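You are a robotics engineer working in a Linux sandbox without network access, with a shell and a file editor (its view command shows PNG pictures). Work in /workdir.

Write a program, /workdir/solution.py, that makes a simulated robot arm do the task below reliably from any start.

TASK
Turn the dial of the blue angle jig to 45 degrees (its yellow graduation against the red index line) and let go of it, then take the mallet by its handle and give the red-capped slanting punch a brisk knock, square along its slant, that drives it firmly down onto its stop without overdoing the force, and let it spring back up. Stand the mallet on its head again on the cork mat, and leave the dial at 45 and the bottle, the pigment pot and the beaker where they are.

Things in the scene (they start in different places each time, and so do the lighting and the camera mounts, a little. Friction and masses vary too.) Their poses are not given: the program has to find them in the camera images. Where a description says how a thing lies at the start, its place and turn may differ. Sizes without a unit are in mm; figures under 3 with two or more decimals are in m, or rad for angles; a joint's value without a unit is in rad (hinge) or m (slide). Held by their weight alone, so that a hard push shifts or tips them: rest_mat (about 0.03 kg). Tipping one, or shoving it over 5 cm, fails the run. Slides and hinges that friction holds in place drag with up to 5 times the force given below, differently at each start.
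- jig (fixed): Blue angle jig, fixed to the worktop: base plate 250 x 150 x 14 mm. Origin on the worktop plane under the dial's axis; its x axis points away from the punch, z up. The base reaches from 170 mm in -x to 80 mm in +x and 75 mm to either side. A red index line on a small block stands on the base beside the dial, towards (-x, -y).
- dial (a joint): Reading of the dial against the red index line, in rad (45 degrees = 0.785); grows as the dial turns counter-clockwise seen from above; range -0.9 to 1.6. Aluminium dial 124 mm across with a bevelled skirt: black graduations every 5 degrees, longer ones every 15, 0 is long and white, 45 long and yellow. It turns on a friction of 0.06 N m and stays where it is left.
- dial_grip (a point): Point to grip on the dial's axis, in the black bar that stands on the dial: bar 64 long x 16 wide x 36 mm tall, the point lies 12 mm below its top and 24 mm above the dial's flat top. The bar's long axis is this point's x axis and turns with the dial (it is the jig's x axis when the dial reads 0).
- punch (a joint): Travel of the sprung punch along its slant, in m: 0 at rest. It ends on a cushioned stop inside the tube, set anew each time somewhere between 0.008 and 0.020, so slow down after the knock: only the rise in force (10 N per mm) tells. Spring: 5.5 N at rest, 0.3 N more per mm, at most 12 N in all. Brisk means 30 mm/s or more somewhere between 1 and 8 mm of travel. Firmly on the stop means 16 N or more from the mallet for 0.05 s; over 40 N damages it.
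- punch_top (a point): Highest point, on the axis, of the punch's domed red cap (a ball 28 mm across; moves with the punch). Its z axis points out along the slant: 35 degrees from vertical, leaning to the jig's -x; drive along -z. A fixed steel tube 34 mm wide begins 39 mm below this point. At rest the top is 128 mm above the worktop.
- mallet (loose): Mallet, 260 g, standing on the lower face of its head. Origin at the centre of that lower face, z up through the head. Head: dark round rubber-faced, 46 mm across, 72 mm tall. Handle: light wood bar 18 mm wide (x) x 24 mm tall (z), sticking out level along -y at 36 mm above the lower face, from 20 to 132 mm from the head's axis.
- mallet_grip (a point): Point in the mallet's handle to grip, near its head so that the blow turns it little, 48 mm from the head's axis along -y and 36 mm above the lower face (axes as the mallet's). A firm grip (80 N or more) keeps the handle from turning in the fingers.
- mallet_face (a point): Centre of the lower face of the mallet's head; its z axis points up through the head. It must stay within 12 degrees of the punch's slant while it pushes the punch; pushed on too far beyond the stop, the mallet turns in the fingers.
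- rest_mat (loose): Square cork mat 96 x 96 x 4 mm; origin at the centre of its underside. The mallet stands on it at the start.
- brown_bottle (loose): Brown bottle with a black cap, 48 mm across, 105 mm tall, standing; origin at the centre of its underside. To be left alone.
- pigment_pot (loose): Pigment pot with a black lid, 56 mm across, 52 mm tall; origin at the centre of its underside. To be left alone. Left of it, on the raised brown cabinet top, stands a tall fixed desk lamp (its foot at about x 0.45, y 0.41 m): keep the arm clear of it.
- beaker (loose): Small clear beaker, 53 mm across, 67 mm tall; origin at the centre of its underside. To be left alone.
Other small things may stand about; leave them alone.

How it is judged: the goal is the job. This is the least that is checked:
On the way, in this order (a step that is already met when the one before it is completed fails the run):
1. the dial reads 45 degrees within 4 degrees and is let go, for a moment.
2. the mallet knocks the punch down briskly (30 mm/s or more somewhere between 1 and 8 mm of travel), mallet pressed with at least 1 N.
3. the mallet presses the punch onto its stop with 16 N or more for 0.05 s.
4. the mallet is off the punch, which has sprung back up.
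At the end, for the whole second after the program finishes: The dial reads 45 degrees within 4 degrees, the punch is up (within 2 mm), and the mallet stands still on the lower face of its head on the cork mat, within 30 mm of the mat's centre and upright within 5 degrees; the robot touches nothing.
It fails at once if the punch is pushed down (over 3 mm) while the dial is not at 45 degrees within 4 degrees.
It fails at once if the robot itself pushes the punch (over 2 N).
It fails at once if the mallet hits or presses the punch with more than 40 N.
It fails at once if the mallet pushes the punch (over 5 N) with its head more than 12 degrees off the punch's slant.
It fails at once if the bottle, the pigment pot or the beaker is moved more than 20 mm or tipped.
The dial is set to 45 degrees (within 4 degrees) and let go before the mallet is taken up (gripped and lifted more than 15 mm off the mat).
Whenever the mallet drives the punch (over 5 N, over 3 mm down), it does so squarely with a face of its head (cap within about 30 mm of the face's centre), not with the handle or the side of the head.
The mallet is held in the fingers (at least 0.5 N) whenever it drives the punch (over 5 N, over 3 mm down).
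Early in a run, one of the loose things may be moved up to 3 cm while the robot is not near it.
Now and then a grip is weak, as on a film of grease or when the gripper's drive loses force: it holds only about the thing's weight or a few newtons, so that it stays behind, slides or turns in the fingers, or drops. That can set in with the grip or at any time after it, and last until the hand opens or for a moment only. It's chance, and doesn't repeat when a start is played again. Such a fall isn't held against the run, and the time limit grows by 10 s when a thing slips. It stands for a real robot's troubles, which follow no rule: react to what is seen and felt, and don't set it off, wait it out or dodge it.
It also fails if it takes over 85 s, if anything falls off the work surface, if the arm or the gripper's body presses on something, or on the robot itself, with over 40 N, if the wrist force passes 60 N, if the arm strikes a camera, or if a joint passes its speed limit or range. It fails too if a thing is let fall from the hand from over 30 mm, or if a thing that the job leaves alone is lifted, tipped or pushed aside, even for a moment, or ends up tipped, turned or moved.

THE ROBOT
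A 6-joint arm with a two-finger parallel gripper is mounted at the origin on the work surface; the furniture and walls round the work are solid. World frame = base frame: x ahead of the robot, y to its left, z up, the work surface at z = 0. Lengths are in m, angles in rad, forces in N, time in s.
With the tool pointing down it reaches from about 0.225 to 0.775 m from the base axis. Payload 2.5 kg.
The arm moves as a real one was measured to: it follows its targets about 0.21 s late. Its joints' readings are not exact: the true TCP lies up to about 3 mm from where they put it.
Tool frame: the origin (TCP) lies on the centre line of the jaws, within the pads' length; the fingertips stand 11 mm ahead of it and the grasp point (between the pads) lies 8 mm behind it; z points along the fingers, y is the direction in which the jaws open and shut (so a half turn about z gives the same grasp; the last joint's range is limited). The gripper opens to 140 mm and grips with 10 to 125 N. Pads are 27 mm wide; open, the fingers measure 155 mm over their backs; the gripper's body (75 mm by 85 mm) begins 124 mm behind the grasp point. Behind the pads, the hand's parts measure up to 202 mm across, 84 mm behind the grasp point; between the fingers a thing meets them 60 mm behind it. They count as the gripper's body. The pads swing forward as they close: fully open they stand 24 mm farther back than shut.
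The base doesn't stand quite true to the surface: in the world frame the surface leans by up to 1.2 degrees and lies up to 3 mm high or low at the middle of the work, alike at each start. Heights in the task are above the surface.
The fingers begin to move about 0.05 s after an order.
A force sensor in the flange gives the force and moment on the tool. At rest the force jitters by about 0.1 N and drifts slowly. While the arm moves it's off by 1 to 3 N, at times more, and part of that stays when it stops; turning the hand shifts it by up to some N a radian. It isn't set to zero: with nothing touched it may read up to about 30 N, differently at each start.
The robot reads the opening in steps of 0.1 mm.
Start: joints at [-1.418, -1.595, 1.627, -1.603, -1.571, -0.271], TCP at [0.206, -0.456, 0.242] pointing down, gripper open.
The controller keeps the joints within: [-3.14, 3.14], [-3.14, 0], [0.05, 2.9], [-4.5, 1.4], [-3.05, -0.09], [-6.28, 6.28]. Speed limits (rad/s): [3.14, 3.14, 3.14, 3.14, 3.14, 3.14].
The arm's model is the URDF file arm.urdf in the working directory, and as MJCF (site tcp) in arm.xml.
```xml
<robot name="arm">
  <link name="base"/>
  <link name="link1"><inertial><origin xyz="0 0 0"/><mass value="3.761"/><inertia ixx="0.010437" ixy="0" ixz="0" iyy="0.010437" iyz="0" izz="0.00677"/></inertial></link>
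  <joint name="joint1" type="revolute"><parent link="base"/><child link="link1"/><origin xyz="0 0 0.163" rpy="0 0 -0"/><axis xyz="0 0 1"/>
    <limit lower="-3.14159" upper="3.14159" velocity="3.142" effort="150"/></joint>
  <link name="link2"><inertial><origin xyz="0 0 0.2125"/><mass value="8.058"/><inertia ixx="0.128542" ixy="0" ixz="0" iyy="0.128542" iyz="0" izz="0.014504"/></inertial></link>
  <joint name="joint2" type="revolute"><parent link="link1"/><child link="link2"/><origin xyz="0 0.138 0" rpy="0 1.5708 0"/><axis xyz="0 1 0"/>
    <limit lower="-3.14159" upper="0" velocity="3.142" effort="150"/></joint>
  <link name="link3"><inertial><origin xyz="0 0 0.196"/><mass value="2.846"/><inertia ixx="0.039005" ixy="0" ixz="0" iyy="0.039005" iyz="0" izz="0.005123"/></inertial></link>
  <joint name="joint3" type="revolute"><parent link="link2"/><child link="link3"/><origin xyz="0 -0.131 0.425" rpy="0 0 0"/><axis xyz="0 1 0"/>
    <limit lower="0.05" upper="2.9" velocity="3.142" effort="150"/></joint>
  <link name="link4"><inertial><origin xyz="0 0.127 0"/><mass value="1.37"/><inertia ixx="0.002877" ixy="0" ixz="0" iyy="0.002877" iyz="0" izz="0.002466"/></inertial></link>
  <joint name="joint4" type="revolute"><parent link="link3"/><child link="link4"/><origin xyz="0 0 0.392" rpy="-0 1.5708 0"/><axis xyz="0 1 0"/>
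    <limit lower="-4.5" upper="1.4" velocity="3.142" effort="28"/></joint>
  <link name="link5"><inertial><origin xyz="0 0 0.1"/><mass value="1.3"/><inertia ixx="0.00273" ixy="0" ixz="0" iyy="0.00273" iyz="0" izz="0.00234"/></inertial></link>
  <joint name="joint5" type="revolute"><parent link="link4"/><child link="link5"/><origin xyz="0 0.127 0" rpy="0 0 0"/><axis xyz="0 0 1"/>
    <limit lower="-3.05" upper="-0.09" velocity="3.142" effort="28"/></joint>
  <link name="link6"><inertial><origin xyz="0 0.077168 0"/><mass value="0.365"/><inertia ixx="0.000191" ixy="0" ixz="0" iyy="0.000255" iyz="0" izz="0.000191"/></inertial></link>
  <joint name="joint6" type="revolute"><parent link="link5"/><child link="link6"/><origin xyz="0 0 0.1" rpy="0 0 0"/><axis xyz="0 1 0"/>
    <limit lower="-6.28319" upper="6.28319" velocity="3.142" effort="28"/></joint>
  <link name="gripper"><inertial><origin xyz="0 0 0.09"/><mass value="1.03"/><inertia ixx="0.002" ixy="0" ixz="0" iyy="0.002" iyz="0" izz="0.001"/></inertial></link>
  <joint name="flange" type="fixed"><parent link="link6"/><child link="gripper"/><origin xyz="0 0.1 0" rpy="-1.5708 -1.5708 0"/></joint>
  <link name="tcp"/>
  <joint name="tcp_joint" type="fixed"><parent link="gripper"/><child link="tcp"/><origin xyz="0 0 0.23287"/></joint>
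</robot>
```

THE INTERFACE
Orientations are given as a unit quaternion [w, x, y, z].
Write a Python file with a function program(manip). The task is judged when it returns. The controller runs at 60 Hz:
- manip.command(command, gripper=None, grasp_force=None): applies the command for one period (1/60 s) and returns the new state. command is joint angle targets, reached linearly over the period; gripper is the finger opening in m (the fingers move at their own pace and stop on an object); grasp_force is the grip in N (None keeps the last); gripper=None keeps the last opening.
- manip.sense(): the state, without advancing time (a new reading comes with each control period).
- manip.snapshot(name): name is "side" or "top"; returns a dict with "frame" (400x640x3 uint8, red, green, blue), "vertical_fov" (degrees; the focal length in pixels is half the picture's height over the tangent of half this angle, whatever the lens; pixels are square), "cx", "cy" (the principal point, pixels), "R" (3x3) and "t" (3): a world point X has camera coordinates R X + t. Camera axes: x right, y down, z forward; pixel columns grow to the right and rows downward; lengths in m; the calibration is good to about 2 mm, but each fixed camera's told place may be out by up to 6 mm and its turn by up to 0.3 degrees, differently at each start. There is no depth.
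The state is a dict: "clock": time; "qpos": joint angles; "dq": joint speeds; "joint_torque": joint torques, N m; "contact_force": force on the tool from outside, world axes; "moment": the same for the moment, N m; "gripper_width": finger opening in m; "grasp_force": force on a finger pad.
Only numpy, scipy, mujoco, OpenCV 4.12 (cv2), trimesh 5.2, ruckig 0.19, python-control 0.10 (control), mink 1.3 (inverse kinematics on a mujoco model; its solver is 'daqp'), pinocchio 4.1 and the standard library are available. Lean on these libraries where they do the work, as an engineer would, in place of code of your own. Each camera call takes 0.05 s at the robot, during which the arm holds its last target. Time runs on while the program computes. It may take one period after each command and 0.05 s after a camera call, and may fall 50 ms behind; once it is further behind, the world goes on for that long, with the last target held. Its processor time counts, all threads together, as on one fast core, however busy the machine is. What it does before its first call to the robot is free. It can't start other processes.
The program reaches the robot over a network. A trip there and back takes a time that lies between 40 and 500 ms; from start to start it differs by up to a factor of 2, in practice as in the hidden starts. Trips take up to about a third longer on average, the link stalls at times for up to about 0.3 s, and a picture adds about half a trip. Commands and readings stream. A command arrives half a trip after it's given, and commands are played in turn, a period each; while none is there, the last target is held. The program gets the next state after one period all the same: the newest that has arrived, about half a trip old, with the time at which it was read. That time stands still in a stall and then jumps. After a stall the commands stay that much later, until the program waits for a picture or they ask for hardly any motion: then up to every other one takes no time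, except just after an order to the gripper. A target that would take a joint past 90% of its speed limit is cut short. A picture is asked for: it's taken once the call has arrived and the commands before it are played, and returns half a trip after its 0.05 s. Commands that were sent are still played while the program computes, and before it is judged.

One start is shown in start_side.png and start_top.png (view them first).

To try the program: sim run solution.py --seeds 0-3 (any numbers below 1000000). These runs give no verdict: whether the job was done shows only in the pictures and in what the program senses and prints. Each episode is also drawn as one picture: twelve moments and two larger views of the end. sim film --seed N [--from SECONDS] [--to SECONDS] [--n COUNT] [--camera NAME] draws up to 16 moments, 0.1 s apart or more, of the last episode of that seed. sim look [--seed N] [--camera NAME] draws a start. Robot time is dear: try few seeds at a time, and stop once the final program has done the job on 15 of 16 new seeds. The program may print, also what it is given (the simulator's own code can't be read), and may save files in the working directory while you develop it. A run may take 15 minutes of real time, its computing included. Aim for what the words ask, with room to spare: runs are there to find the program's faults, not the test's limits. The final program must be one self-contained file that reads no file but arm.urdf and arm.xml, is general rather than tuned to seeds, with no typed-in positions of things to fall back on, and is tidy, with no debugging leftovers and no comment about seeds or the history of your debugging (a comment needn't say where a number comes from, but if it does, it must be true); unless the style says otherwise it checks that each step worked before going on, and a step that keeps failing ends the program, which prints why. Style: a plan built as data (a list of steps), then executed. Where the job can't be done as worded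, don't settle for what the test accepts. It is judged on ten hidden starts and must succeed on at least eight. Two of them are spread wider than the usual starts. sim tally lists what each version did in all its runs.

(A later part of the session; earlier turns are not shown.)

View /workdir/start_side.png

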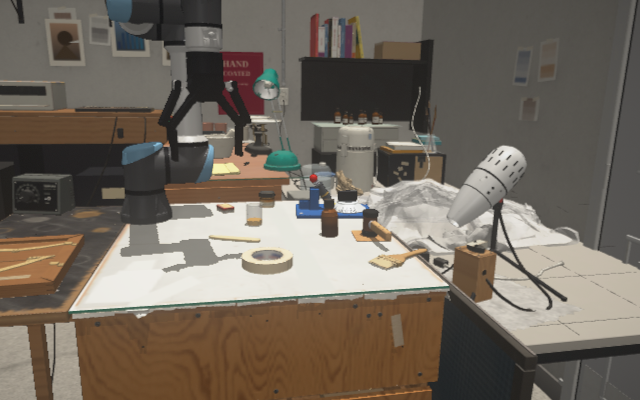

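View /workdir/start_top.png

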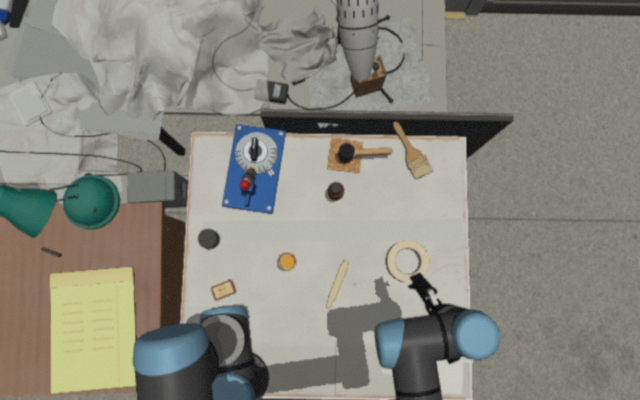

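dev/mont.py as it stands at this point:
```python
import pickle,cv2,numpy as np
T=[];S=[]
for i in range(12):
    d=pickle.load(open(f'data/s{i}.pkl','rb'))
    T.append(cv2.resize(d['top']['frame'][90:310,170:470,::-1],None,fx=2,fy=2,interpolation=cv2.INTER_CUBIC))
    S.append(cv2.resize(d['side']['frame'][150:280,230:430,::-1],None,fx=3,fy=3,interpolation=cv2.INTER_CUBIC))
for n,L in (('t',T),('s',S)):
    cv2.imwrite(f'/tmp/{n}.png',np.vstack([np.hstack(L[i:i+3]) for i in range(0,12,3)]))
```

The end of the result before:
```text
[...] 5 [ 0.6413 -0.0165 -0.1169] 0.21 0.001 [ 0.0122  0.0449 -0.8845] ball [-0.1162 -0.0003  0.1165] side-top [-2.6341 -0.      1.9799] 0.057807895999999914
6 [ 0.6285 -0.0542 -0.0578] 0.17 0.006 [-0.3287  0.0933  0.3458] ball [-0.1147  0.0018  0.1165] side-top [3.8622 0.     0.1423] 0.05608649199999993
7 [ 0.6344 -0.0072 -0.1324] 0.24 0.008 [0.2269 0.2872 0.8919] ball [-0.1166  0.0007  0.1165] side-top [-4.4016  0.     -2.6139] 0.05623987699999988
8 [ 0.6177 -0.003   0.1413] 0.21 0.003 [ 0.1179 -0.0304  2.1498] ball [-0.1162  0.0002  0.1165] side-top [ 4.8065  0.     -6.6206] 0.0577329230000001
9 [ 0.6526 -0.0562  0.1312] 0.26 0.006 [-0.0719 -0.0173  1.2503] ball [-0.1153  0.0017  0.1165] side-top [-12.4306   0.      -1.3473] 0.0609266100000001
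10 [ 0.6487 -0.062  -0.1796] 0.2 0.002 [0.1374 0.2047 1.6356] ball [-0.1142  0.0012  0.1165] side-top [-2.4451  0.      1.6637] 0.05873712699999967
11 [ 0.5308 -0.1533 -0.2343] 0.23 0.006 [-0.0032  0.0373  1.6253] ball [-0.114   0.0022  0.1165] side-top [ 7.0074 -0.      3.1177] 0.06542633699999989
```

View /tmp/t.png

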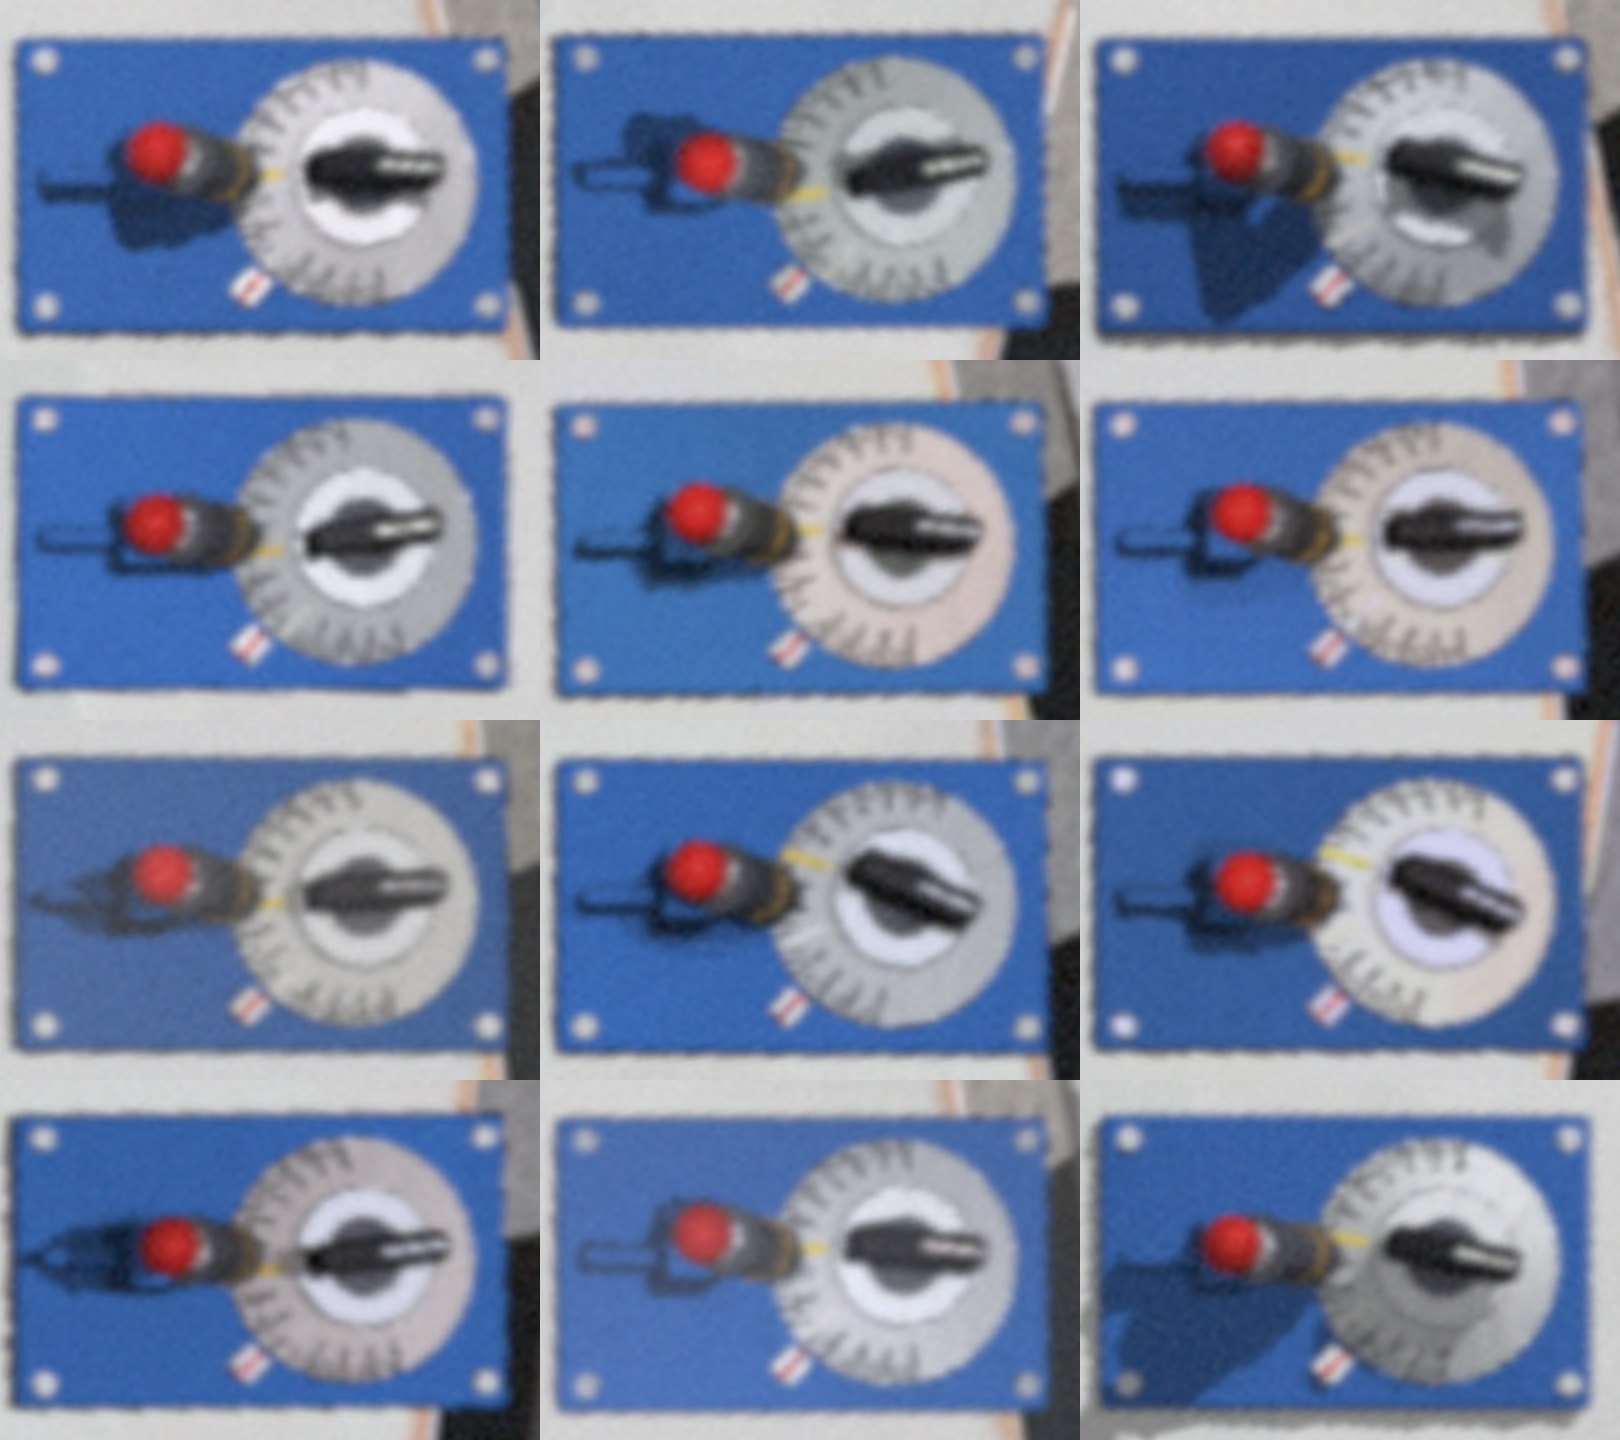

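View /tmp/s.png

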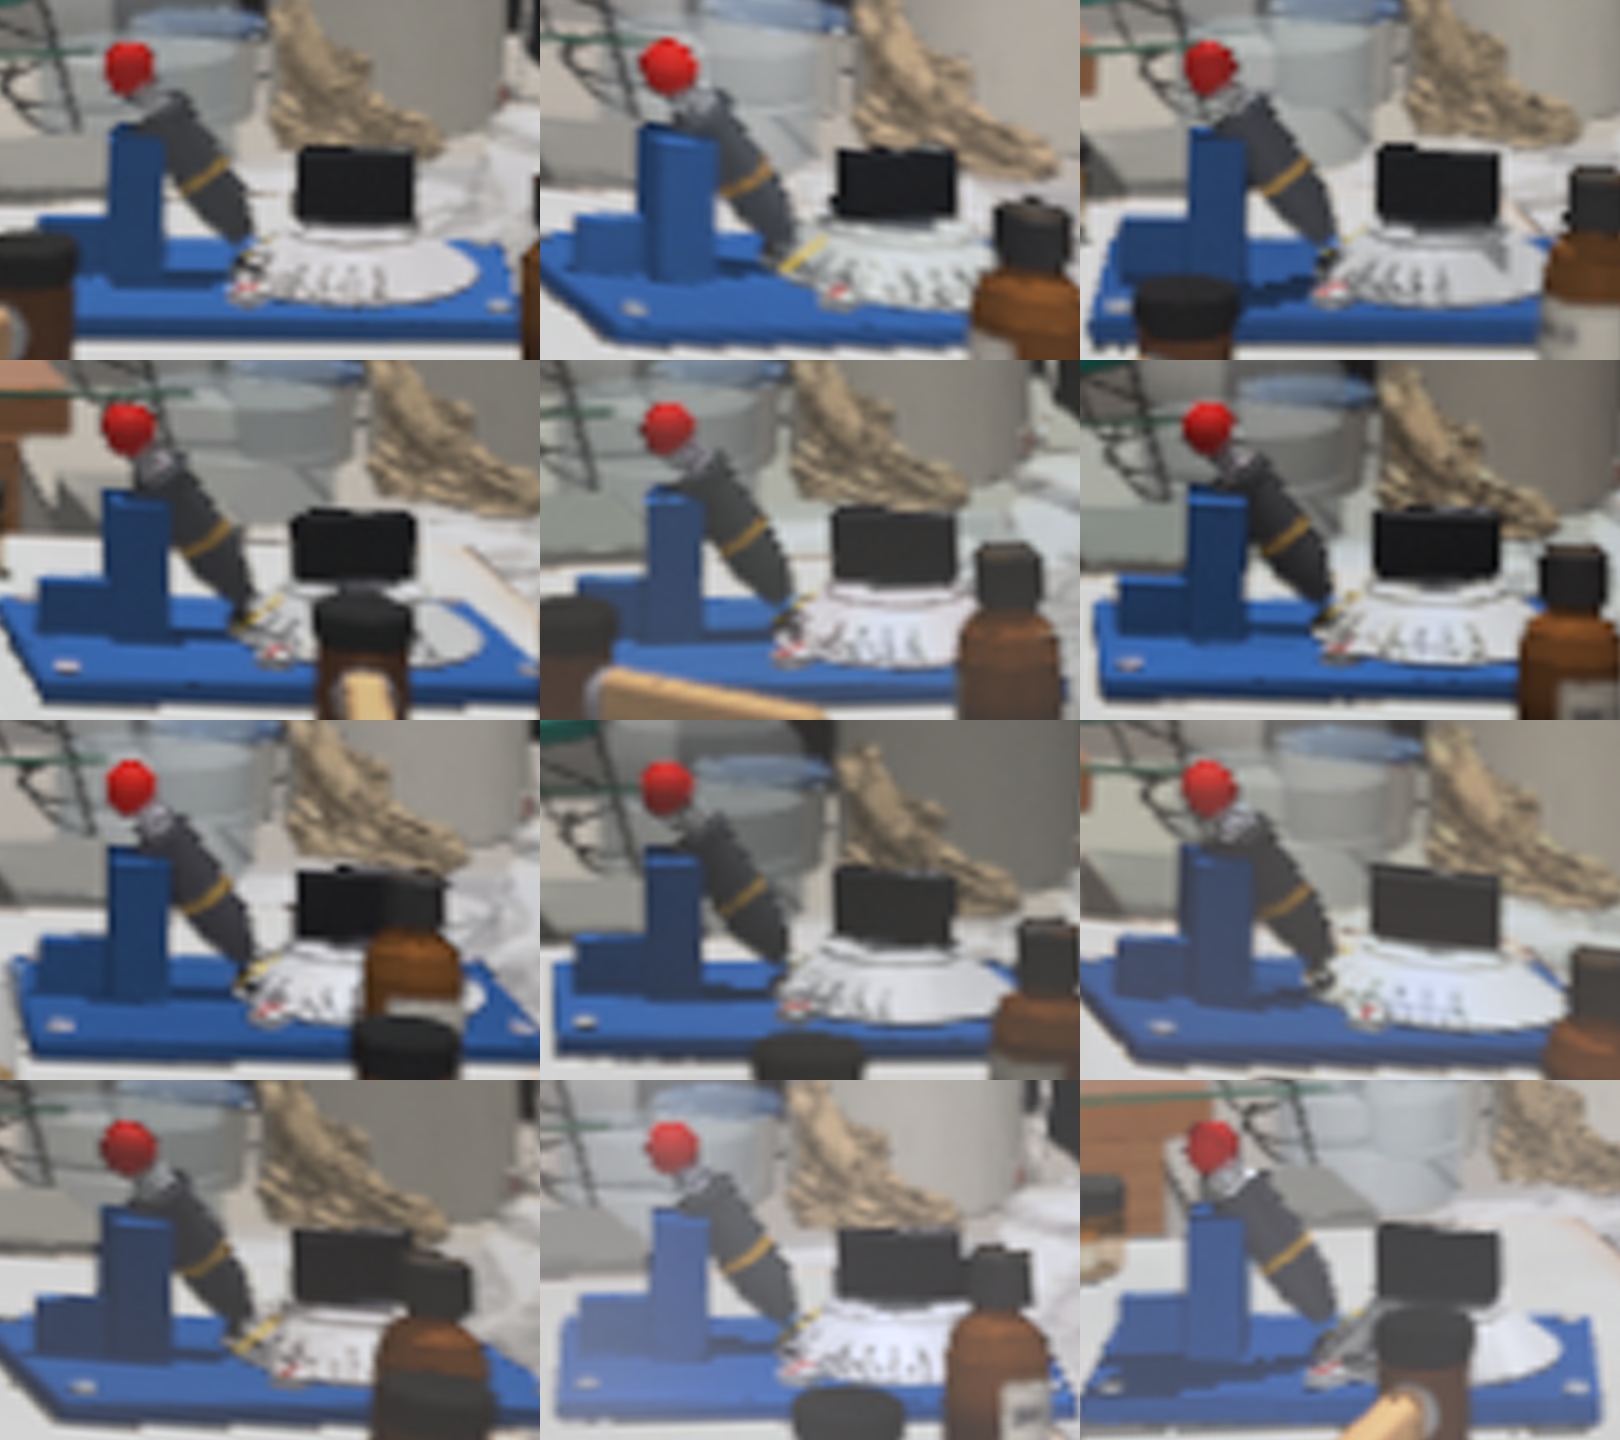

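```bash
cd /workdir; cat > dev/p_head.py <<'E'
"""Set the angle jig's dial to 45 degrees, knock its punch with the mallet, stand the mallet back."""
import itertools
from dataclasses import dataclass

import cv2
import mink
import mujoco
import numpy as np
import ruckig
from scipy.spatial.transform import Rotation

DT = 1 / 60
UP = np.array([0.0, 0.0, 1.0])
GRASP_BEHIND_TCP = 0.008

# Jig, in its own frame.
PLATE_X, PLATE_Y, PLATE_TOP = (-0.170, 0.080), (-0.075, 0.075), 0.014
BAR_WIDTH, BAR_TOP = 0.016, 0.076
SLANT = np.radians(35)
PUNCH_AXIS = np.array([-np.sin(SLANT), 0.0, np.cos(SLANT)])
BALL_RADIUS = 0.014
BALL_CENTRE = np.array([-0.1155, 0.0, 0.128 - BALL_RADIUS * np.cos(SLANT)])
DIAL_GOAL = np.radians(45)

# Mallet. Its frame here lies at the middle of the head: x along the handle, z up through the head.
HEAD_RADIUS, HEAD_HALF = 0.023, 0.036
HANDLE_HALF_WIDTH, HANDLE_HALF_HEIGHT, HANDLE_END = 0.009, 0.012, 0.132
GRIP_FROM_HEAD = 0.048
MAT_HALF, MAT_TOP = 0.048, 0.004


class StepFailed(Exception):
    """A step's check showed that it did not work."""


# ---------------------------------------------------------------- geometry

def pose(position=(0, 0, 0), yaw=0.0, pitch=0.0, roll=0.0):
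    """4x4 transform; arrays of arguments give a stack of them."""
    angles = np.stack(np.broadcast_arrays(yaw, pitch, roll), -1)
    position = np.asarray(position, float)
    out = np.zeros(np.broadcast_shapes(angles.shape[:-1], position.shape[:-1]) + (4, 4))
    out[..., :3, :3] = Rotation.from_euler("ZYX", angles).as_matrix()
    out[..., :3, 3] = position
    out[..., 3, 3] = 1
    return out


def flat_poses(x_y_yaw, z, roll=0.0):
    x, y, yaw = np.asarray(x_y_yaw).T
    return pose(np.stack([x, y, np.full_like(x, z)], -1), yaw, roll=roll)


def apply(frame, points):
    return points @ np.swapaxes(frame[..., :3, :3], -1, -2) + frame[..., None, :3, 3]


def shifted(frame, offset):
    return pose(offset) @ frame


def yaw_of(frame):
    return np.arctan2(frame[1, 0], frame[0, 0])


def unit(v):
    return v / (np.linalg.norm(v, axis=-1, keepdims=True) + 1e-12)


def grid(*axes):
    return np.stack(np.meshgrid(*axes, indexing="ij"), -1).reshape(-1, len(axes))


def best_fit(score, candidates, step, keep=3):
    """Maximise a vectorised score: the best few candidates are refined on ever finer grids."""
    around = grid(*[(-s, 0, s) for s in step])
    best = candidates[np.argsort(-score(candidates))[:keep]]
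    for scale in (1, 1, 0.5, 0.5, 0.25, 0.25, 0.12, 0.06):
        trials = best[:, None] + scale * around
        values = score(trials.reshape(-1, len(step))).reshape(len(best), -1)
        best = trials[np.arange(len(best)), values.argmax(1)]
    winner = values.max(1).argmax()
    return best[winner], values[winner].max()

E
cat > dev/p_vis.py <<'E'

# ---------------------------------------------------------------- vision

WORK_X, WORK_Y = (0.25, 0.80), (-0.45, 0.28)


class View:
    """One picture with its colour maps. `shift` moves the camera's world onto the robot's."""

    def __init__(self, shot, shift=(0, 0, 0)):
        frame = shot["frame"].astype(np.float32)
        self.rotation = np.array(shot["R"])
        self.eye = shift - self.rotation.T @ np.array(shot["t"])
        self.focal = frame.shape[0] / 2 / np.tan(np.radians(shot["vertical_fov"]) / 2)
        self.centre = np.array([shot["cx"], shot["cy"]])
        worktop = self.sample(frame, grid(np.linspace(0.3, 0.65, 20), np.linspace(-0.4, 0.2, 30), [0]))
        brightness = worktop.sum(1)
        white = np.median(worktop[brightness >= np.median(brightness)], axis=0)
        self.rgb = frame / white
        r, g, b = cv2.split(self.rgb)
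        self.dark = np.clip((0.65 - np.maximum(np.maximum(r, g), b)) / 0.45, 0, 1)
        self.blue = np.clip(b - r, 0, None)
        self.red = np.clip(r - np.maximum(g, b), 0, None) / (r + 0.2)
        self.yellow = np.minimum(r, g) - b
        self.wood = np.clip((r - b) / 0.45, 0, 1)

    def project(self, points):
        local = (points - self.eye) @ self.rotation.T
        return local[..., :2] / local[..., 2:] * self.focal + self.centre

    def ray(self, pixels):
        ahead = np.ones(pixels.shape[:-1] + (1,))
        return unit(np.concatenate([(pixels - self.centre) / self.focal, ahead], -1) @ self.rotation)

    def on_plane(self, pixels, axis, level):
        """Where the pixels' rays meet the plane on which world coordinate `axis` equals `level`."""
        ray = self.ray(pixels)
        return self.eye + ray * (level - self.eye[axis]) / ray[..., axis, None]

    def sample(self, image, points):
        pixels = self.project(points).astype(np.float32)
        values = cv2.remap(image, pixels.reshape(len(pixels), -1, 2), None, cv2.INTER_LINEAR)
        return values.reshape(pixels.shape[:-1] + image.shape[2:])

    def contrast(self, image, edge, outward):
        """How much stronger the map is just inside each point of an outline than just outside."""
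        gap = outward * 1.2 * np.linalg.norm(edge.reshape(-1, 3)[0] - self.eye) / self.focal
        return self.sample(image, edge - gap) - self.sample(image, edge + gap)


def blobs(mask, least, most):
    count, labels, stats, _ = cv2.connectedComponentsWithStats(mask.astype(np.uint8))
    return [np.argwhere(labels == i)[:, ::-1] for i in range(1, count) if least <= stats[i, 4] <= most]


def rectangle_score(view, image, xs, ys, z):
    """Score of x, y, yaw for a level rectangle that stands out in the map."""
    along = np.linspace(0.06, 0.94, 16)
    corners = np.array([[xs[0], ys[0], 0], [xs[1], ys[0], 0], [xs[1], ys[1], 0], [xs[0], ys[1], 0]])
    sides = np.roll(corners, -1, 0) - corners
    edge = (corners[:, None] + along[:, None] * sides[:, None]).reshape(-1, 3)
    outward = np.repeat(unit(np.cross(sides, UP)), len(along), 0)

    def score(x):
        frames = flat_poses(x, z)
        points = apply(frames, edge)
        return view.contrast(image, points, apply(frames, edge + outward) - points).mean(1)
    return score


def find_ball(view, near, reach=0.04):
    """Pixel of the red cap's centre, looked for within `reach` of a world point."""
    pixel = view.project(near)
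    scale = view.focal / np.linalg.norm(near - view.eye)
    found = [b for b in blobs(view.red > 0.25, 15, 200) if np.linalg.norm(b.mean(0) - pixel) < reach * scale]
    if not found:
        return None
    blob = max(found, key=len)
    return np.average(blob, axis=0, weights=np.minimum(view.red[blob[:, 1], blob[:, 0]], 0.4) - 0.2)


def find_jig(top):
    """Pose of the jig: the blue plate of the right size, turned so that the red cap is in its place."""
    score = rectangle_score(top, top.blue, PLATE_X, PLATE_Y, PLATE_TOP)
    for blob in blobs(top.blue > 0.15, 1500, 6000):
        centre, size, angle = cv2.minAreaRect(top.on_plane(blob, 2, PLATE_TOP)[:, :2].astype(np.float32))
        if not np.allclose(sorted(size), [np.ptp(PLATE_Y), np.ptp(PLATE_X)], atol=0.025):
            continue
        for yaw in np.radians(angle + (90 if size[0] < size[1] else 0) + np.array([0, 180])):
            origin = centre - np.mean(PLATE_X) * np.array([np.cos(yaw), np.sin(yaw)])
            fit, _ = best_fit(score, np.array([[*origin, yaw]]), (0.002, 0.002, 0.015))
            jig = flat_poses(fit, 0)
            if find_ball(top, apply(jig, BALL_CENTRE)[0], 0.02) is not None:
                return jig
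    raise StepFailed("the jig is not to be seen")


def read_dial(top, jig):
    """The dial's reading: the black bar tells it roughly, the yellow graduation finely."""
    def turned(angles, points):
        return apply(jig @ pose(yaw=angles), points)

    angles = np.radians(np.arange(-55, 95, 0.5))
    bar = grid([-0.028, -0.024, 0.024, 0.028], [-0.005, 0.005], [BAR_TOP - 0.012])
    rough = angles[top.sample(top.dark, turned(angles, bar)).mean(1).argmax()]
    angles = rough + np.radians(np.arange(-14, 14, 0.2))
    radii = np.linspace(0.039, 0.051, 7)
    mark = np.stack([-radii, 0 * radii, np.interp(radii, (0.035, 0.062), (0.040, 0.018))], -1)
    left, on, right = (top.sample(top.yellow, turned(angles + side, mark)).mean(1) for side in (-0.13, 0, 0.13))
    strength = on - (left + right) / 2
    if strength.max() < 0.04:
        raise StepFailed("the dial's yellow graduation is not to be seen")
    return np.average(angles, weights=np.clip(strength - 0.6 * strength.max(), 0, None))


def find_mat(top):
    """Centre of the cork mat, whose middle the mallet may hide."""
    places = grid(np.arange(*WORK_X, 0.006), np.arange(*WORK_Y, 0.006), [MAT_TOP])
    ring = apply(pose(yaw=np.arange(16) * np.pi / 8), np.array([[0.040, 0, 0]]))[:, 0]
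    cork = top.sample(top.wood, places[:, None] + ring).mean(1)
    around = top.sample(top.wood, places[:, None] + 1.8 * ring).mean(1)
    x, y, _ = places[(cork - around).argmax()]
    near = np.arange(-0.016, 0.017, 0.004)
    score = rectangle_score(top, top.wood, (-MAT_HALF, MAT_HALF), (-MAT_HALF, MAT_HALF), MAT_TOP)
    fit, value = best_fit(score, grid(x + near, y + near, np.arange(0, np.pi / 2, 0.1)), (0.002, 0.002, 0.05))
    print("mat", fit, value)
    if value < 0.25:
        raise StepFailed("the cork mat is not to be seen")
    return np.array([fit[0], fit[1], MAT_TOP])


def mallet_match(view, mallets, handle_from=0.035):
    """How well the outlines of the dark head and of the wooden handle fit, for a stack of poses."""
    along, across, axis, middle = (mallets[:, None, :3, i] for i in range(4))
    sight = unit(middle - view.eye)

    def dot(a, b):
        return (a * b).sum(-1, keepdims=True)

    turn = (np.arange(16)[:, None] + 0.5) * np.pi / 8
    sideways = unit(np.cross(sight, axis))
    outward = np.cos(turn) * sideways + np.sin(turn) * np.cross(sight, sideways)
    rise = dot(outward, axis)
    rim = middle + HEAD_HALF * np.sign(rise) * axis + HEAD_RADIUS * unit(outward - rise * axis)
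    head = view.contrast(view.dark, rim, outward).mean(1)

    stations = middle + np.linspace(handle_from, HANDLE_END - 0.006, 10)[:, None] * along
    sideways = unit(np.cross(sight, along))
    half = HANDLE_HALF_WIDTH * abs(dot(sideways, across)) + HANDLE_HALF_HEIGHT * abs(dot(sideways, axis))
    flanks = sum(view.contrast(view.wood, stations + s * half * sideways, s * sideways).mean(1) for s in (-1, 1))
    endways = unit(along - dot(along, sight) * sight)
    half = HANDLE_HALF_WIDTH * abs(dot(endways, across)) + HANDLE_HALF_HEIGHT * abs(dot(endways, axis))
    end = view.contrast(view.wood, middle + HANDLE_END * along + half * endways, endways)[:, 0]
    return head, 0.42 * flanks + 0.16 * end


def find_standing_mallet(top, mat):
    def score(x):
        return sum(mallet_match(top, flat_poses(x, MAT_TOP + HEAD_HALF)))

    near = np.arange(-0.045, 0.046, 0.003)
    places = grid(mat[0] + near, mat[1] + near, [0])
    heads, _ = mallet_match(top, flat_poses(places, MAT_TOP + HEAD_HALF))
    x, y, _ = places[heads.argmax()]
    fit, value = best_fit(score, grid([x], [y], np.arange(-np.pi, np.pi, 0.04)), (0.002, 0.002, 0.03))
    mallet = flat_poses(fit, MAT_TOP + HEAD_HALF)
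    print("mallet", fit, mallet_match(top, mallet[None]))
    return mallet

E
cat > dev/t2.py <<'E'
import sys,pickle,time
exec(open('dev/p_head.py').read()+open('dev/p_vis.py').read())
np.set_printoptions(precision=4,suppress=True,linewidth=200)
T=[]
for i in range(12):
    d=pickle.load(open(f'data/s{i}.pkl','rb'))
    t0=time.process_time()
    v=View(d['top']); v2=View(d['top2']); j=find_jig(v); j2=find_jig(v2)
    b=v.on_plane(find_ball(v,apply(j,BALL_CENTRE)[0]),2,BALL_CENTRE[2])
    print(i,j[:2,3],np.degrees([yaw_of(j),yaw_of(j2)]),apply(np.linalg.inv(j),b),np.degrees([read_dial(v,j),read_dial(v2,j2)]))
    m=find_mat(v); M=find_standing_mallet(v,m); print(time.process_time()-t0)
    gx,gy=np.meshgrid(np.arange(-.08,.16,.0005),np.arange(.08,-.08,-.0005))
    g=apply(M,np.stack([gx,gy,0*gx+.012],-1).reshape(-1,3)).reshape(*gx.shape,3)
    im=np.clip(v.sample(v.rgb,g)[...,::-1]*210,0,255).astype(np.uint8).copy()
    cv2.rectangle(im,(200,142),(424,178),(0,255,0),1); cv2.circle(im,(160,160),46,(0,255,0),1)
    T.append(im)
cv2.imwrite('/tmp/t.png',np.vstack([np.hstack(T[i:i+3]) for i in range(0,12,3)]))
E
OMP_NUM_THREADS=1 python dev/t2.py
```

View /tmp/t.png

```text
0 [ 0.6357 -0.0598] [-14.2158 -14.2158] [[-0.1127  0.0012  0.1165]] [-3.2981 -3.304 ]
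mat [ 0.4498 -0.2015  0.0905] 0.59796774
mallet [ 0.449  -0.2006 -2.352 ] (array([0.6725], dtype=float32), array([0.5023], dtype=float32))
1.1257977499999998
1 [0.6202 0.002 ] [12.7898 12.9015] [[-0.1112  0.001   0.1165]] [9.4319 9.8114]
mat [ 0.4945 -0.3689 -0.0345] 0.7330948
mallet [ 0.4865 -0.3779  2.9184] (array([0.5271], dtype=float32), array([0.498], dtype=float32))
0.6122079970000001
2 [ 0.6176 -0.0552] [-11.7967 -11.8825] [[-0.1123  0.0016  0.1165]] [-14.4124 -14.2957]
mat [ 0.4587 -0.2759  1.1   ] 0.65559494
mallet [ 0.4572 -0.2731 -2.3977] (array([0.6354], dtype=float32), array([0.5768], dtype=float32))
0.43015936099999985
3 [ 0.5783 -0.0712] [2.3818 2.3733] [[-0.1122  0.0006  0.1165]] [6.9508 6.7377]
mat [ 0.5395 -0.236   1.3655] 0.5893282
mallet [ 0.5425 -0.2421 -1.7412] (array([0.678], dtype=float32), array([0.5209], dtype=float32))
0.23182523299999946
4 [ 0.641  -0.0393] [-12.4056 -12.5247] [[-0.1122 -0.0001  0.1165]] [-6.3653 -6.811 ]
mat [ 0.4525 -0.183   0.0095] 0.7292806
mallet [ 0.4515 -0.1822 -0.7848] (array([0.7518], dtype=float32), array([0.5388], dtype=float32))
0.25435553799999955
5 [ 0.6387 -0.0174] [-6.4247 -6.4247] [[-0.1121  0.0008  0.1165]] [-0.3321 -0.4954]
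mat [ 0.525  -0.4069  1.328 ] 0.72865814
mallet [ 0.5202 -0.3965 -2.0709] (array([0.6094], dtype=float32), array([0.4308], dtype=float32))
0.2016971329999997
6 [ 0.627  -0.0547] [-3.3018 -3.2807] [[-0.1123  0.0019  0.1165]] [2.1209 2.1835]
mat [ 0.5751 -0.3176  1.4095] 0.5962256
mallet [ 0.5766 -0.3232 -1.3541] (array([0.4801], dtype=float32), array([0.4026], dtype=float32))
0.19556653300000004
7 [ 0.6328 -0.0079] [-7.6287 -7.5983] [[-0.1132  0.0006  0.1165]] [-24.1731 -24.3431]
mat [ 0.5141 -0.3219  1.194 ] 0.5983895
mallet [ 0.518  -0.3224 -2.1584] (array([0.7221], dtype=float32), array([0.4777], dtype=float32))
0.1946782220000003
8 [ 0.6151 -0.0037] [8.0915 8.1431] [[-0.1118  0.0008  0.1165]] [-25.1103 -25.0289]
mat [ 0.4839 -0.3786  1.2185] 0.74052846
mallet [ 0.4783 -0.3765 -2.1484] (array([0.6254], dtype=float32), array([0.4732], dtype=float32))
0.18711959999999994
9 [ 0.6505 -0.056 ] [7.7413 7.6907] [[-0.1119  0.0013  0.1165]] [6.5126 6.4234]
mat [ 0.6181 -0.3295  1.306 ] 0.6707579
mallet [ 0.6105 -0.3185 -2.1148] (array([0.6035], dtype=float32), array([0.3768], dtype=float32))
0.17235143100000005
10 [ 0.6472 -0.062 ] [-10.1123 -10.1273] [[-0.1121  0.0011  0.1165]] [-6.9831 -6.8385]
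mat [ 0.5459 -0.3577  1.3405] 0.62441874
mallet [ 0.5464 -0.3501 -1.9459] (array([0.5065], dtype=float32), array([0.4423], dtype=float32))
0.156375229
11 [ 0.5297 -0.1531] [-13.4944 -13.4537] [[-0.1115  0.0015  0.1165]] [-12.6785 -12.6758]
mat [ 0.4811 -0.3123  1.0435] 0.55957985
mallet [ 0.4882 -0.3134 -2.0759] (array([0.68], dtype=float32), array([0.5585], dtype=float32))
0.7382212780000001
```

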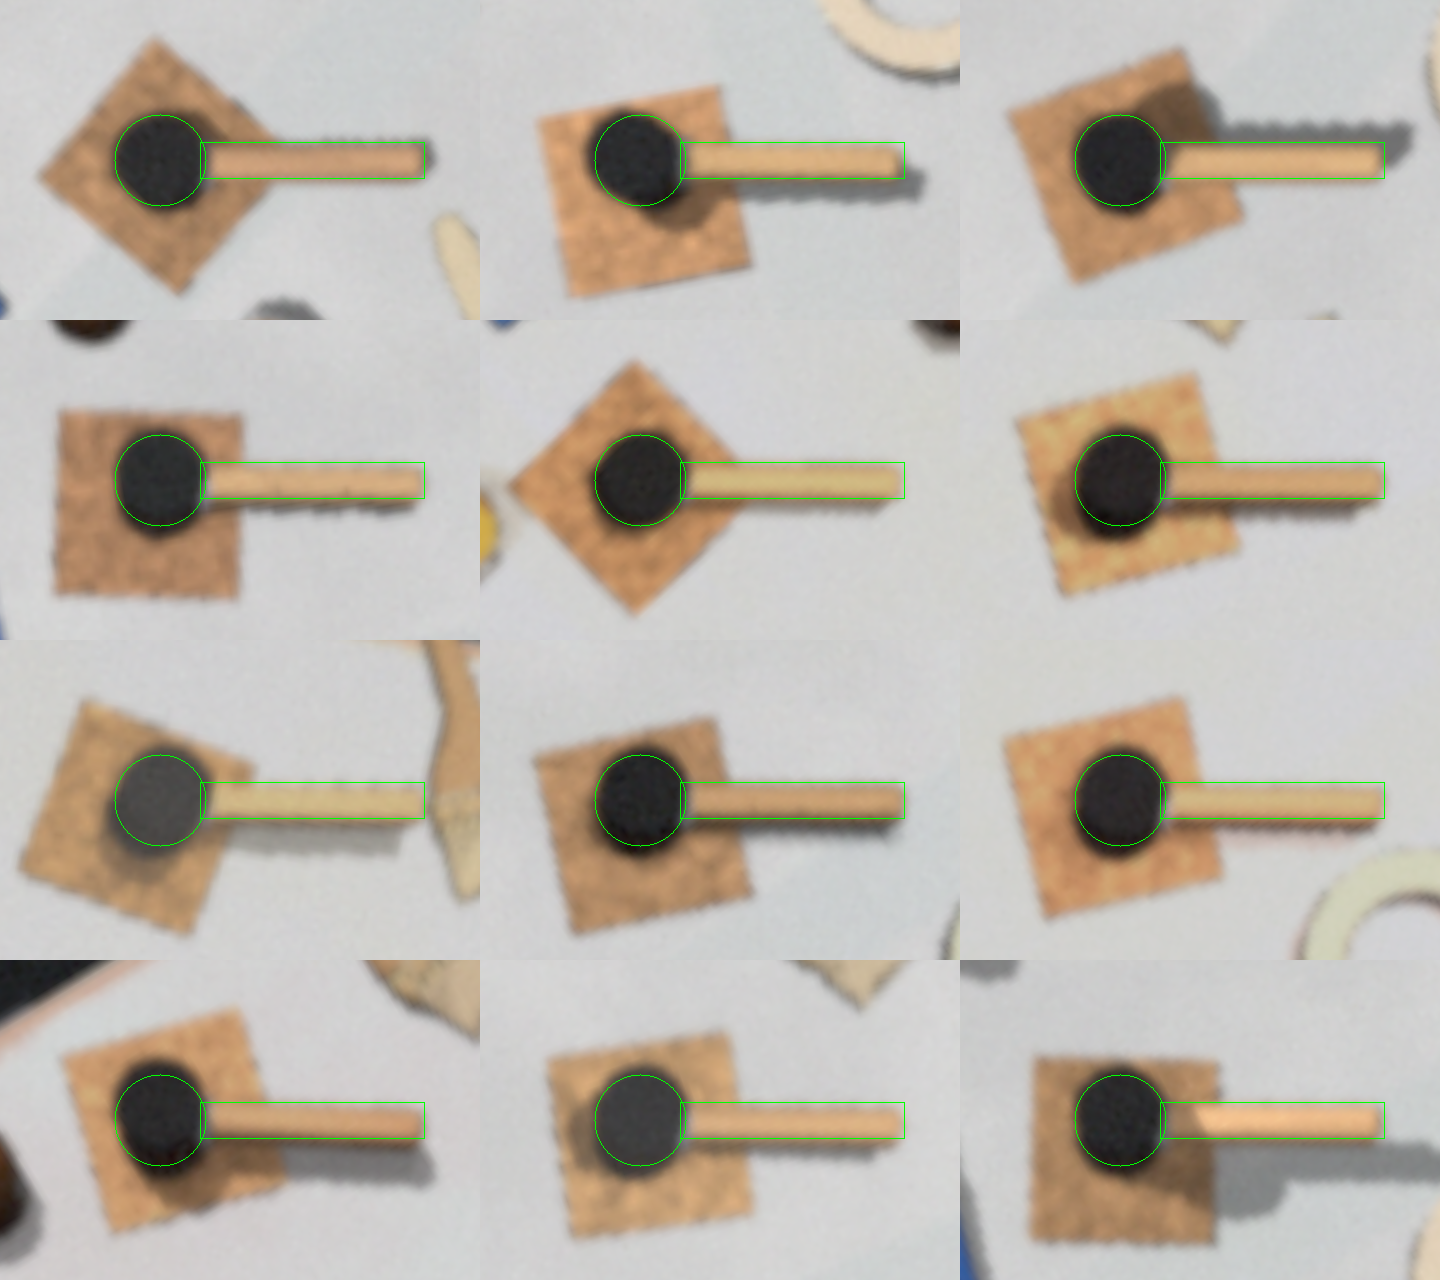

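```bash
cd /workdir; sed -i 's/-0.1155, 0.0/-0.112, 0.0/' dev/p_head.py
cat > dev/p_arm.py <<'E'

# ---------------------------------------------------------------- arm

class Arm:
    """Cartesian motion of the hand frame: origin between the pads, z back along the fingers."""

    TCP_IN_HAND = pose((0, 0, -GRASP_BEHIND_TCP), roll=np.pi)
    HAND_IN_TCP = np.linalg.inv(TCP_IN_HAND)

    def __init__(self, model, manip):
        self.manip = manip
        self.state = manip.sense()
        self.commanded = mink.Configuration(model, np.array(self.state["qpos"]))
        self.measured = mink.Configuration(model)
        self.task = mink.FrameTask("tcp", "site", position_cost=1.0, orientation_cost=1.0)
        self.goal = self.hand()

    def hand(self):
        """The hand's pose at the time of the newest reading."""
        self.measured.update(np.array(self.state["qpos"]))
        return self.measured.get_transform_frame_to_world("tcp", "site").as_matrix() @ self.HAND_IN_TCP

    @property
    def force(self):
        return np.array(self.state["contact_force"])

    @property
    def width(self):
        return self.state["gripper_width"]

    def step(self, goal):
        """Command one control period."""
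        self.task.set_target(mink.SE3.from_matrix(goal @ self.TCP_IN_HAND))
        for _ in range(2):
            velocity = mink.solve_ik(self.commanded, [self.task], DT, "daqp", damping=1e-6)
            self.commanded.integrate_inplace(velocity, DT)
        self.goal = goal
        self.state = self.manip.command(self.commanded.q)

    def hold(self, seconds):
        """Stay put; returns the mean force meanwhile."""
        forces = []
        for _ in range(round(seconds / DT)):
            self.state = self.manip.command(self.commanded.q)
            forces.append(self.force)
        return np.mean(forces, 0)

    def settle(self):
        """Wait until the readings show that the arm has arrived."""
        for _ in range(120):
            self.hold(DT)
            if abs(self.state["qpos"] - self.commanded.q).max() < 0.002 and abs(self.state["dq"]).max() < 0.008:
                return

    def line(self, end, speed=0.45, acceleration=1.2, turn_speed=1.6):
        """Poses, a period apart, of a jerk-limited straight move from the present goal."""
        start = self.goal
        travel = end[:3, 3] - start[:3, 3]
        turn = Rotation.from_matrix(end[:3, :3] @ start[:3, :3].T).as_rotvec()
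        length, angle = max(np.linalg.norm(travel), 1e-4), max(np.linalg.norm(turn), 1e-4)
        request, profile = ruckig.InputParameter(1), ruckig.Trajectory(1)
        request.target_position = [1.0]
        request.max_velocity = [min(speed / length, turn_speed / angle)]
        request.max_acceleration = [min(acceleration / length, 3 * turn_speed / angle)]
        request.max_jerk = [12 * request.max_acceleration[0]]
        ruckig.Ruckig(1).calculate(request, profile)
        for time in np.arange(DT, profile.duration + DT, DT):
            share = profile.at_time(min(time, profile.duration))[0][0]
            frame = shifted(start, share * travel)
            frame[:3, :3] = Rotation.from_rotvec(share * turn).as_matrix() @ start[:3, :3]
            yield frame

    def move(self, end, **limits):
        for frame in self.line(end, **limits):
            self.step(frame)

    def fingers(self, opening, force=None):
        self.state = self.manip.command(self.commanded.q, gripper=opening, grasp_force=force)

    def nearest_grasp(self, frame):
        """Of a downward grasp and its half turn, the one that keeps the last joint nearer mid-range."""
        def last_joint(grasp):
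            swing = np.arctan2(grasp[1, 3], grasp[0, 3]) - np.arctan2(self.goal[1, 3], self.goal[0, 3])
            return abs(self.commanded.q[5] + swing - yaw_of(grasp @ np.linalg.inv(self.goal)))
        return min(frame, frame @ pose(yaw=np.pi), key=last_joint)

E
cat > dev/wrap.py <<'E'

class _Rec:
    def __init__(s, m): s.m = m; s.log = []; s.pics = []; s.marks=[]
    def sense(s): return s.m.sense()
    def command(s, q, gripper=None, grasp_force=None):
        st = s.m.command(q, gripper=gripper, grasp_force=grasp_force); s.log.append((np.array(q), gripper, grasp_force, st)); return st
    def snapshot(s, n):
        p = s.m.snapshot(n); s.pics.append((len(s.log), n, p)); return p
_inner = program
def program(manip):
    import pickle, time
    r = _Rec(manip)
    np.set_printoptions(precision=4, suppress=True, linewidth=200)
    try: _inner(r)
    finally:
        name = 'data/run_%d.pkl' % (time.time_ns() // 1000 % 10**10)
        pickle.dump((r.log, r.pics, r.marks), open(name, 'wb')); print('LOG', name)
E
cat > dev/p_exp.py <<'E'
def program(manip):
    arm = Arm(mujoco.MjModel.from_xml_path("arm.xml"), manip)
    def mark(n): manip.marks.append((len(manip.log), n)); print(n, round(arm.state['clock'],2), arm.width, arm.force)
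    def pics(): manip.snapshot('top'); manip.snapshot('side')
    top, side = View(manip.snapshot('top')), View(manip.snapshot('side'))
    jig = find_jig(top); ball = apply(jig, BALL_CENTRE)[0]
    d = side.on_plane(find_ball(side, ball), 1, ball[1]) - ball
    shift = np.array([d[0]/2, 0, 0]); ang = read_dial(top, jig); jig = shifted(jig, shift)
    print(jig[:3,3], d, ang)
    arm.fingers(0.06, 10)
    g = arm.nearest_grasp(jig @ pose((0,0,0.069), ang))
    arm.move(shifted(g, UP*0.13)); arm.move(g, speed=.2); arm.settle(); mark('down')
    f0 = arm.hold(.15); arm.fingers(0, 10); arm.hold(1.5); mark('closed')
    y = g[:3,1]; f = (arm.force - f0) @ y
    e = np.sign(f) * max(arm.width - .016, 0)/2
    print('e', e, f)
    arm.move(shifted(g, y*e), speed=.02); arm.hold(.8); mark('centred'); g = arm.goal
    arm.fingers(0, 40); arm.hold(.7); mark('40N')
    arm.move(shifted(g, y*.001), speed=.02); arm.hold(.7); mark('+1y')
    arm.move(shifted(g, g[:3,0]*.001), speed=.02); arm.hold(.7); mark('+1x')
    arm.move(g, speed=.02)
    for fr in arm.line(g @ pose(yaw=DIAL_GOAL-ang), turn_speed=.4):
        arm.step(fr)
        if np.linalg.norm(arm.force-f0) > 35: print('guard'); break
    arm.hold(.8); mark('turned'); pics()
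    arm.fingers(.05); arm.hold(1.); mark('open')
    arm.move(shifted(arm.goal, UP*.13)); arm.move(pose((.33,.03,.22), yaw_of(arm.goal))); arm.settle(); mark('look')
    top = View(manip.snapshot('top'), shift); print('dial', np.degrees(read_dial(top, jig)))
    mat = find_mat(top); m = find_standing_mallet(top, mat)
    g = arm.nearest_grasp(m @ pose((GRIP_FROM_HEAD,0,0))); inhand = np.linalg.inv(g) @ m
    arm.move(shifted(g, UP*.13)); arm.move(g, speed=.2); arm.settle(); mark('at mallet')
    arm.fingers(0, 20); arm.hold(1.); mark('20'); arm.fingers(0, 110); arm.hold(.6); mark('110')
    arm.move(shifted(g, UP*.04), speed=.2); arm.settle(); arm.hold(.2); mark('lifted'); pics()
    arm.move(shifted(g, UP*.16), speed=.3)
    n = jig[:3,:3] @ PUNCH_AXIS
    touch = jig @ pose(BALL_CENTRE + PUNCH_AXIS*(BALL_RADIUS+HEAD_HALF), pitch=-SLANT) @ np.linalg.inv(inhand)
    arm.move(shifted(touch, n*.06)); arm.move(shifted(touch, n*.02)); arm.settle(); mark('standoff'); pics()
    f0 = arm.hold(.2)
    depth = lambda: (touch[:3,3]-arm.hand()[:3,3]) @ n
    s = -.02
    while (arm.force-f0) @ n < 3 and s < .015:
        s += .008*DT; arm.step(shifted(touch, -n*s))
    c = depth(); mark('touch'); print(c, s)
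    arm.move(shifted(touch, -n*(c-.012)), speed=.05); arm.settle(); f0 = arm.hold(.15); mark('wound')
    arm.move(shifted(touch, -n*(c+.0065)), speed=.09, acceleration=1.5); s = c+.0065; mark('knocked')
    for _ in range(600):
        f = (arm.force-f0) @ n
        s = max(s, min(s+.01*DT, depth() + (28-f)/1e4, c+.026)); arm.step(shifted(touch, -n*s))
        if f > 22: break
    mark('pressed'); print(s-c); arm.hold(.5); mark('held')
    arm.move(shifted(touch, n*.02), speed=.1); arm.settle(); mark('off'); pics()
    arm.move(shifted(touch, n*.06)); arm.move(shifted(g, UP*.16)); arm.move(shifted(g, UP*.012), speed=.25); arm.settle(); mark('over'); pics()
    f0 = arm.hold(.2)
    for fr in arm.line(shifted(g, -UP*.002), speed=.008):
        arm.step(fr)
        if arm.force[2]-f0[2] > 4: break
    arm.hold(.6); mark('placed'); arm.fingers(.05); arm.hold(1); mark('open')
    arm.move(shifted(arm.goal, UP*.13)); arm.settle()
E
cat dev/p_head.py dev/p_vis.py dev/p_arm.py dev/p_exp.py dev/wrap.py > dev/exp.py; time sim run dev/exp.py --seeds 1; ls pics
```

```text
seed 1: ran (50.06 s, 0.22 s of it while the program computed)
  peaks (forces smoothed over 0.04 s; joint_speed as a share of its limit): {'wrist_N': 25.78, 'joint_speed': 0.71}
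  printed:
    [0.6255 0.002  0.    ] [ 0.0106  0.     -0.0085] 0.1646177638726368
    down 4.0 0.05994 [ 2.5384  1.5432 -3.4789]
    closed 5.68 0.01566 [ 10.3709 -11.9792  -8.6625]
    e -0.0 -15.431727117701046
    centred 6.55 0.01566 [ 10.4401 -11.8727  -8.6286]
    40N 7.26 0.01404 [  9.6456 -11.8486  -6.3883]
    +1y 8.09 0.01404 [ 13.425  -16.725   -9.1295]
    +1x 8.93 0.01404 [  1.0876 -14.2535  -0.964 ]
    turned 11.87 0.01404 [-0.9601 -5.4368 -0.0998]
    open 13.53 0.04995 [-0.0385  3.2658 -3.3767]
    look 16.1 0.04995 [-0.5836  3.1293 -3.4263]
    dial 44.5645852689186
    mat [ 0.4998 -0.3686  1.5375] 0.73186255
    mallet [ 0.4931 -0.3778  2.9227] (array([0.5126], dtype=float32), array([0.5238], dtype=float32))
    at mallet 19.52 0.04995 [ 4.2316 -3.2567 -3.6671]
    20 20.55 0.01728 [ 3.9758 -2.981  -1.9692]
    110 21.17 0.013905 [ 2.5836 -1.932   2.3811]
    lifted 22.48 0.013905 [ 4.2598 -2.7042 -6.5061]
    standoff 27.15 0.013905 [-10.357   -6.2986 -10.7873]
    touch 31.02 0.013905 [-11.9374  -6.0716  -8.2442]
    0.0010760676537969393 0.004399999999999931
    wound 32.25 0.013905 [-10.3827  -5.734  -11.0417]
    knocked 32.58 0.013905 [-10.1324  -5.9081 -10.8647]
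    pressed 36.31 0.013905 [-24.4581  -5.2664   6.3089]
    0.019423847247781366
    held 36.81 0.013905 [-25.2199  -5.3907   7.2621]
    off 38.04 0.013905 [-10.3872  -5.5746 -11.0453]
    over 42.89 0.013905 [ 3.2619 -2.8938 -6.3418]
    placed 46.11 0.013905 [-2.408   2.3831 20.9161]
    open 47.13 0.04995 [ 3.6346 -2.7564 -3.3397]
    LOG data/run_7384205447.pkl
seed 1 drawn, picture: /workdir/pics/film_13_1.png
1 run
film_13_1.png

real	2m14.597s
user	0m0.038s
sys	0m0.013s
```

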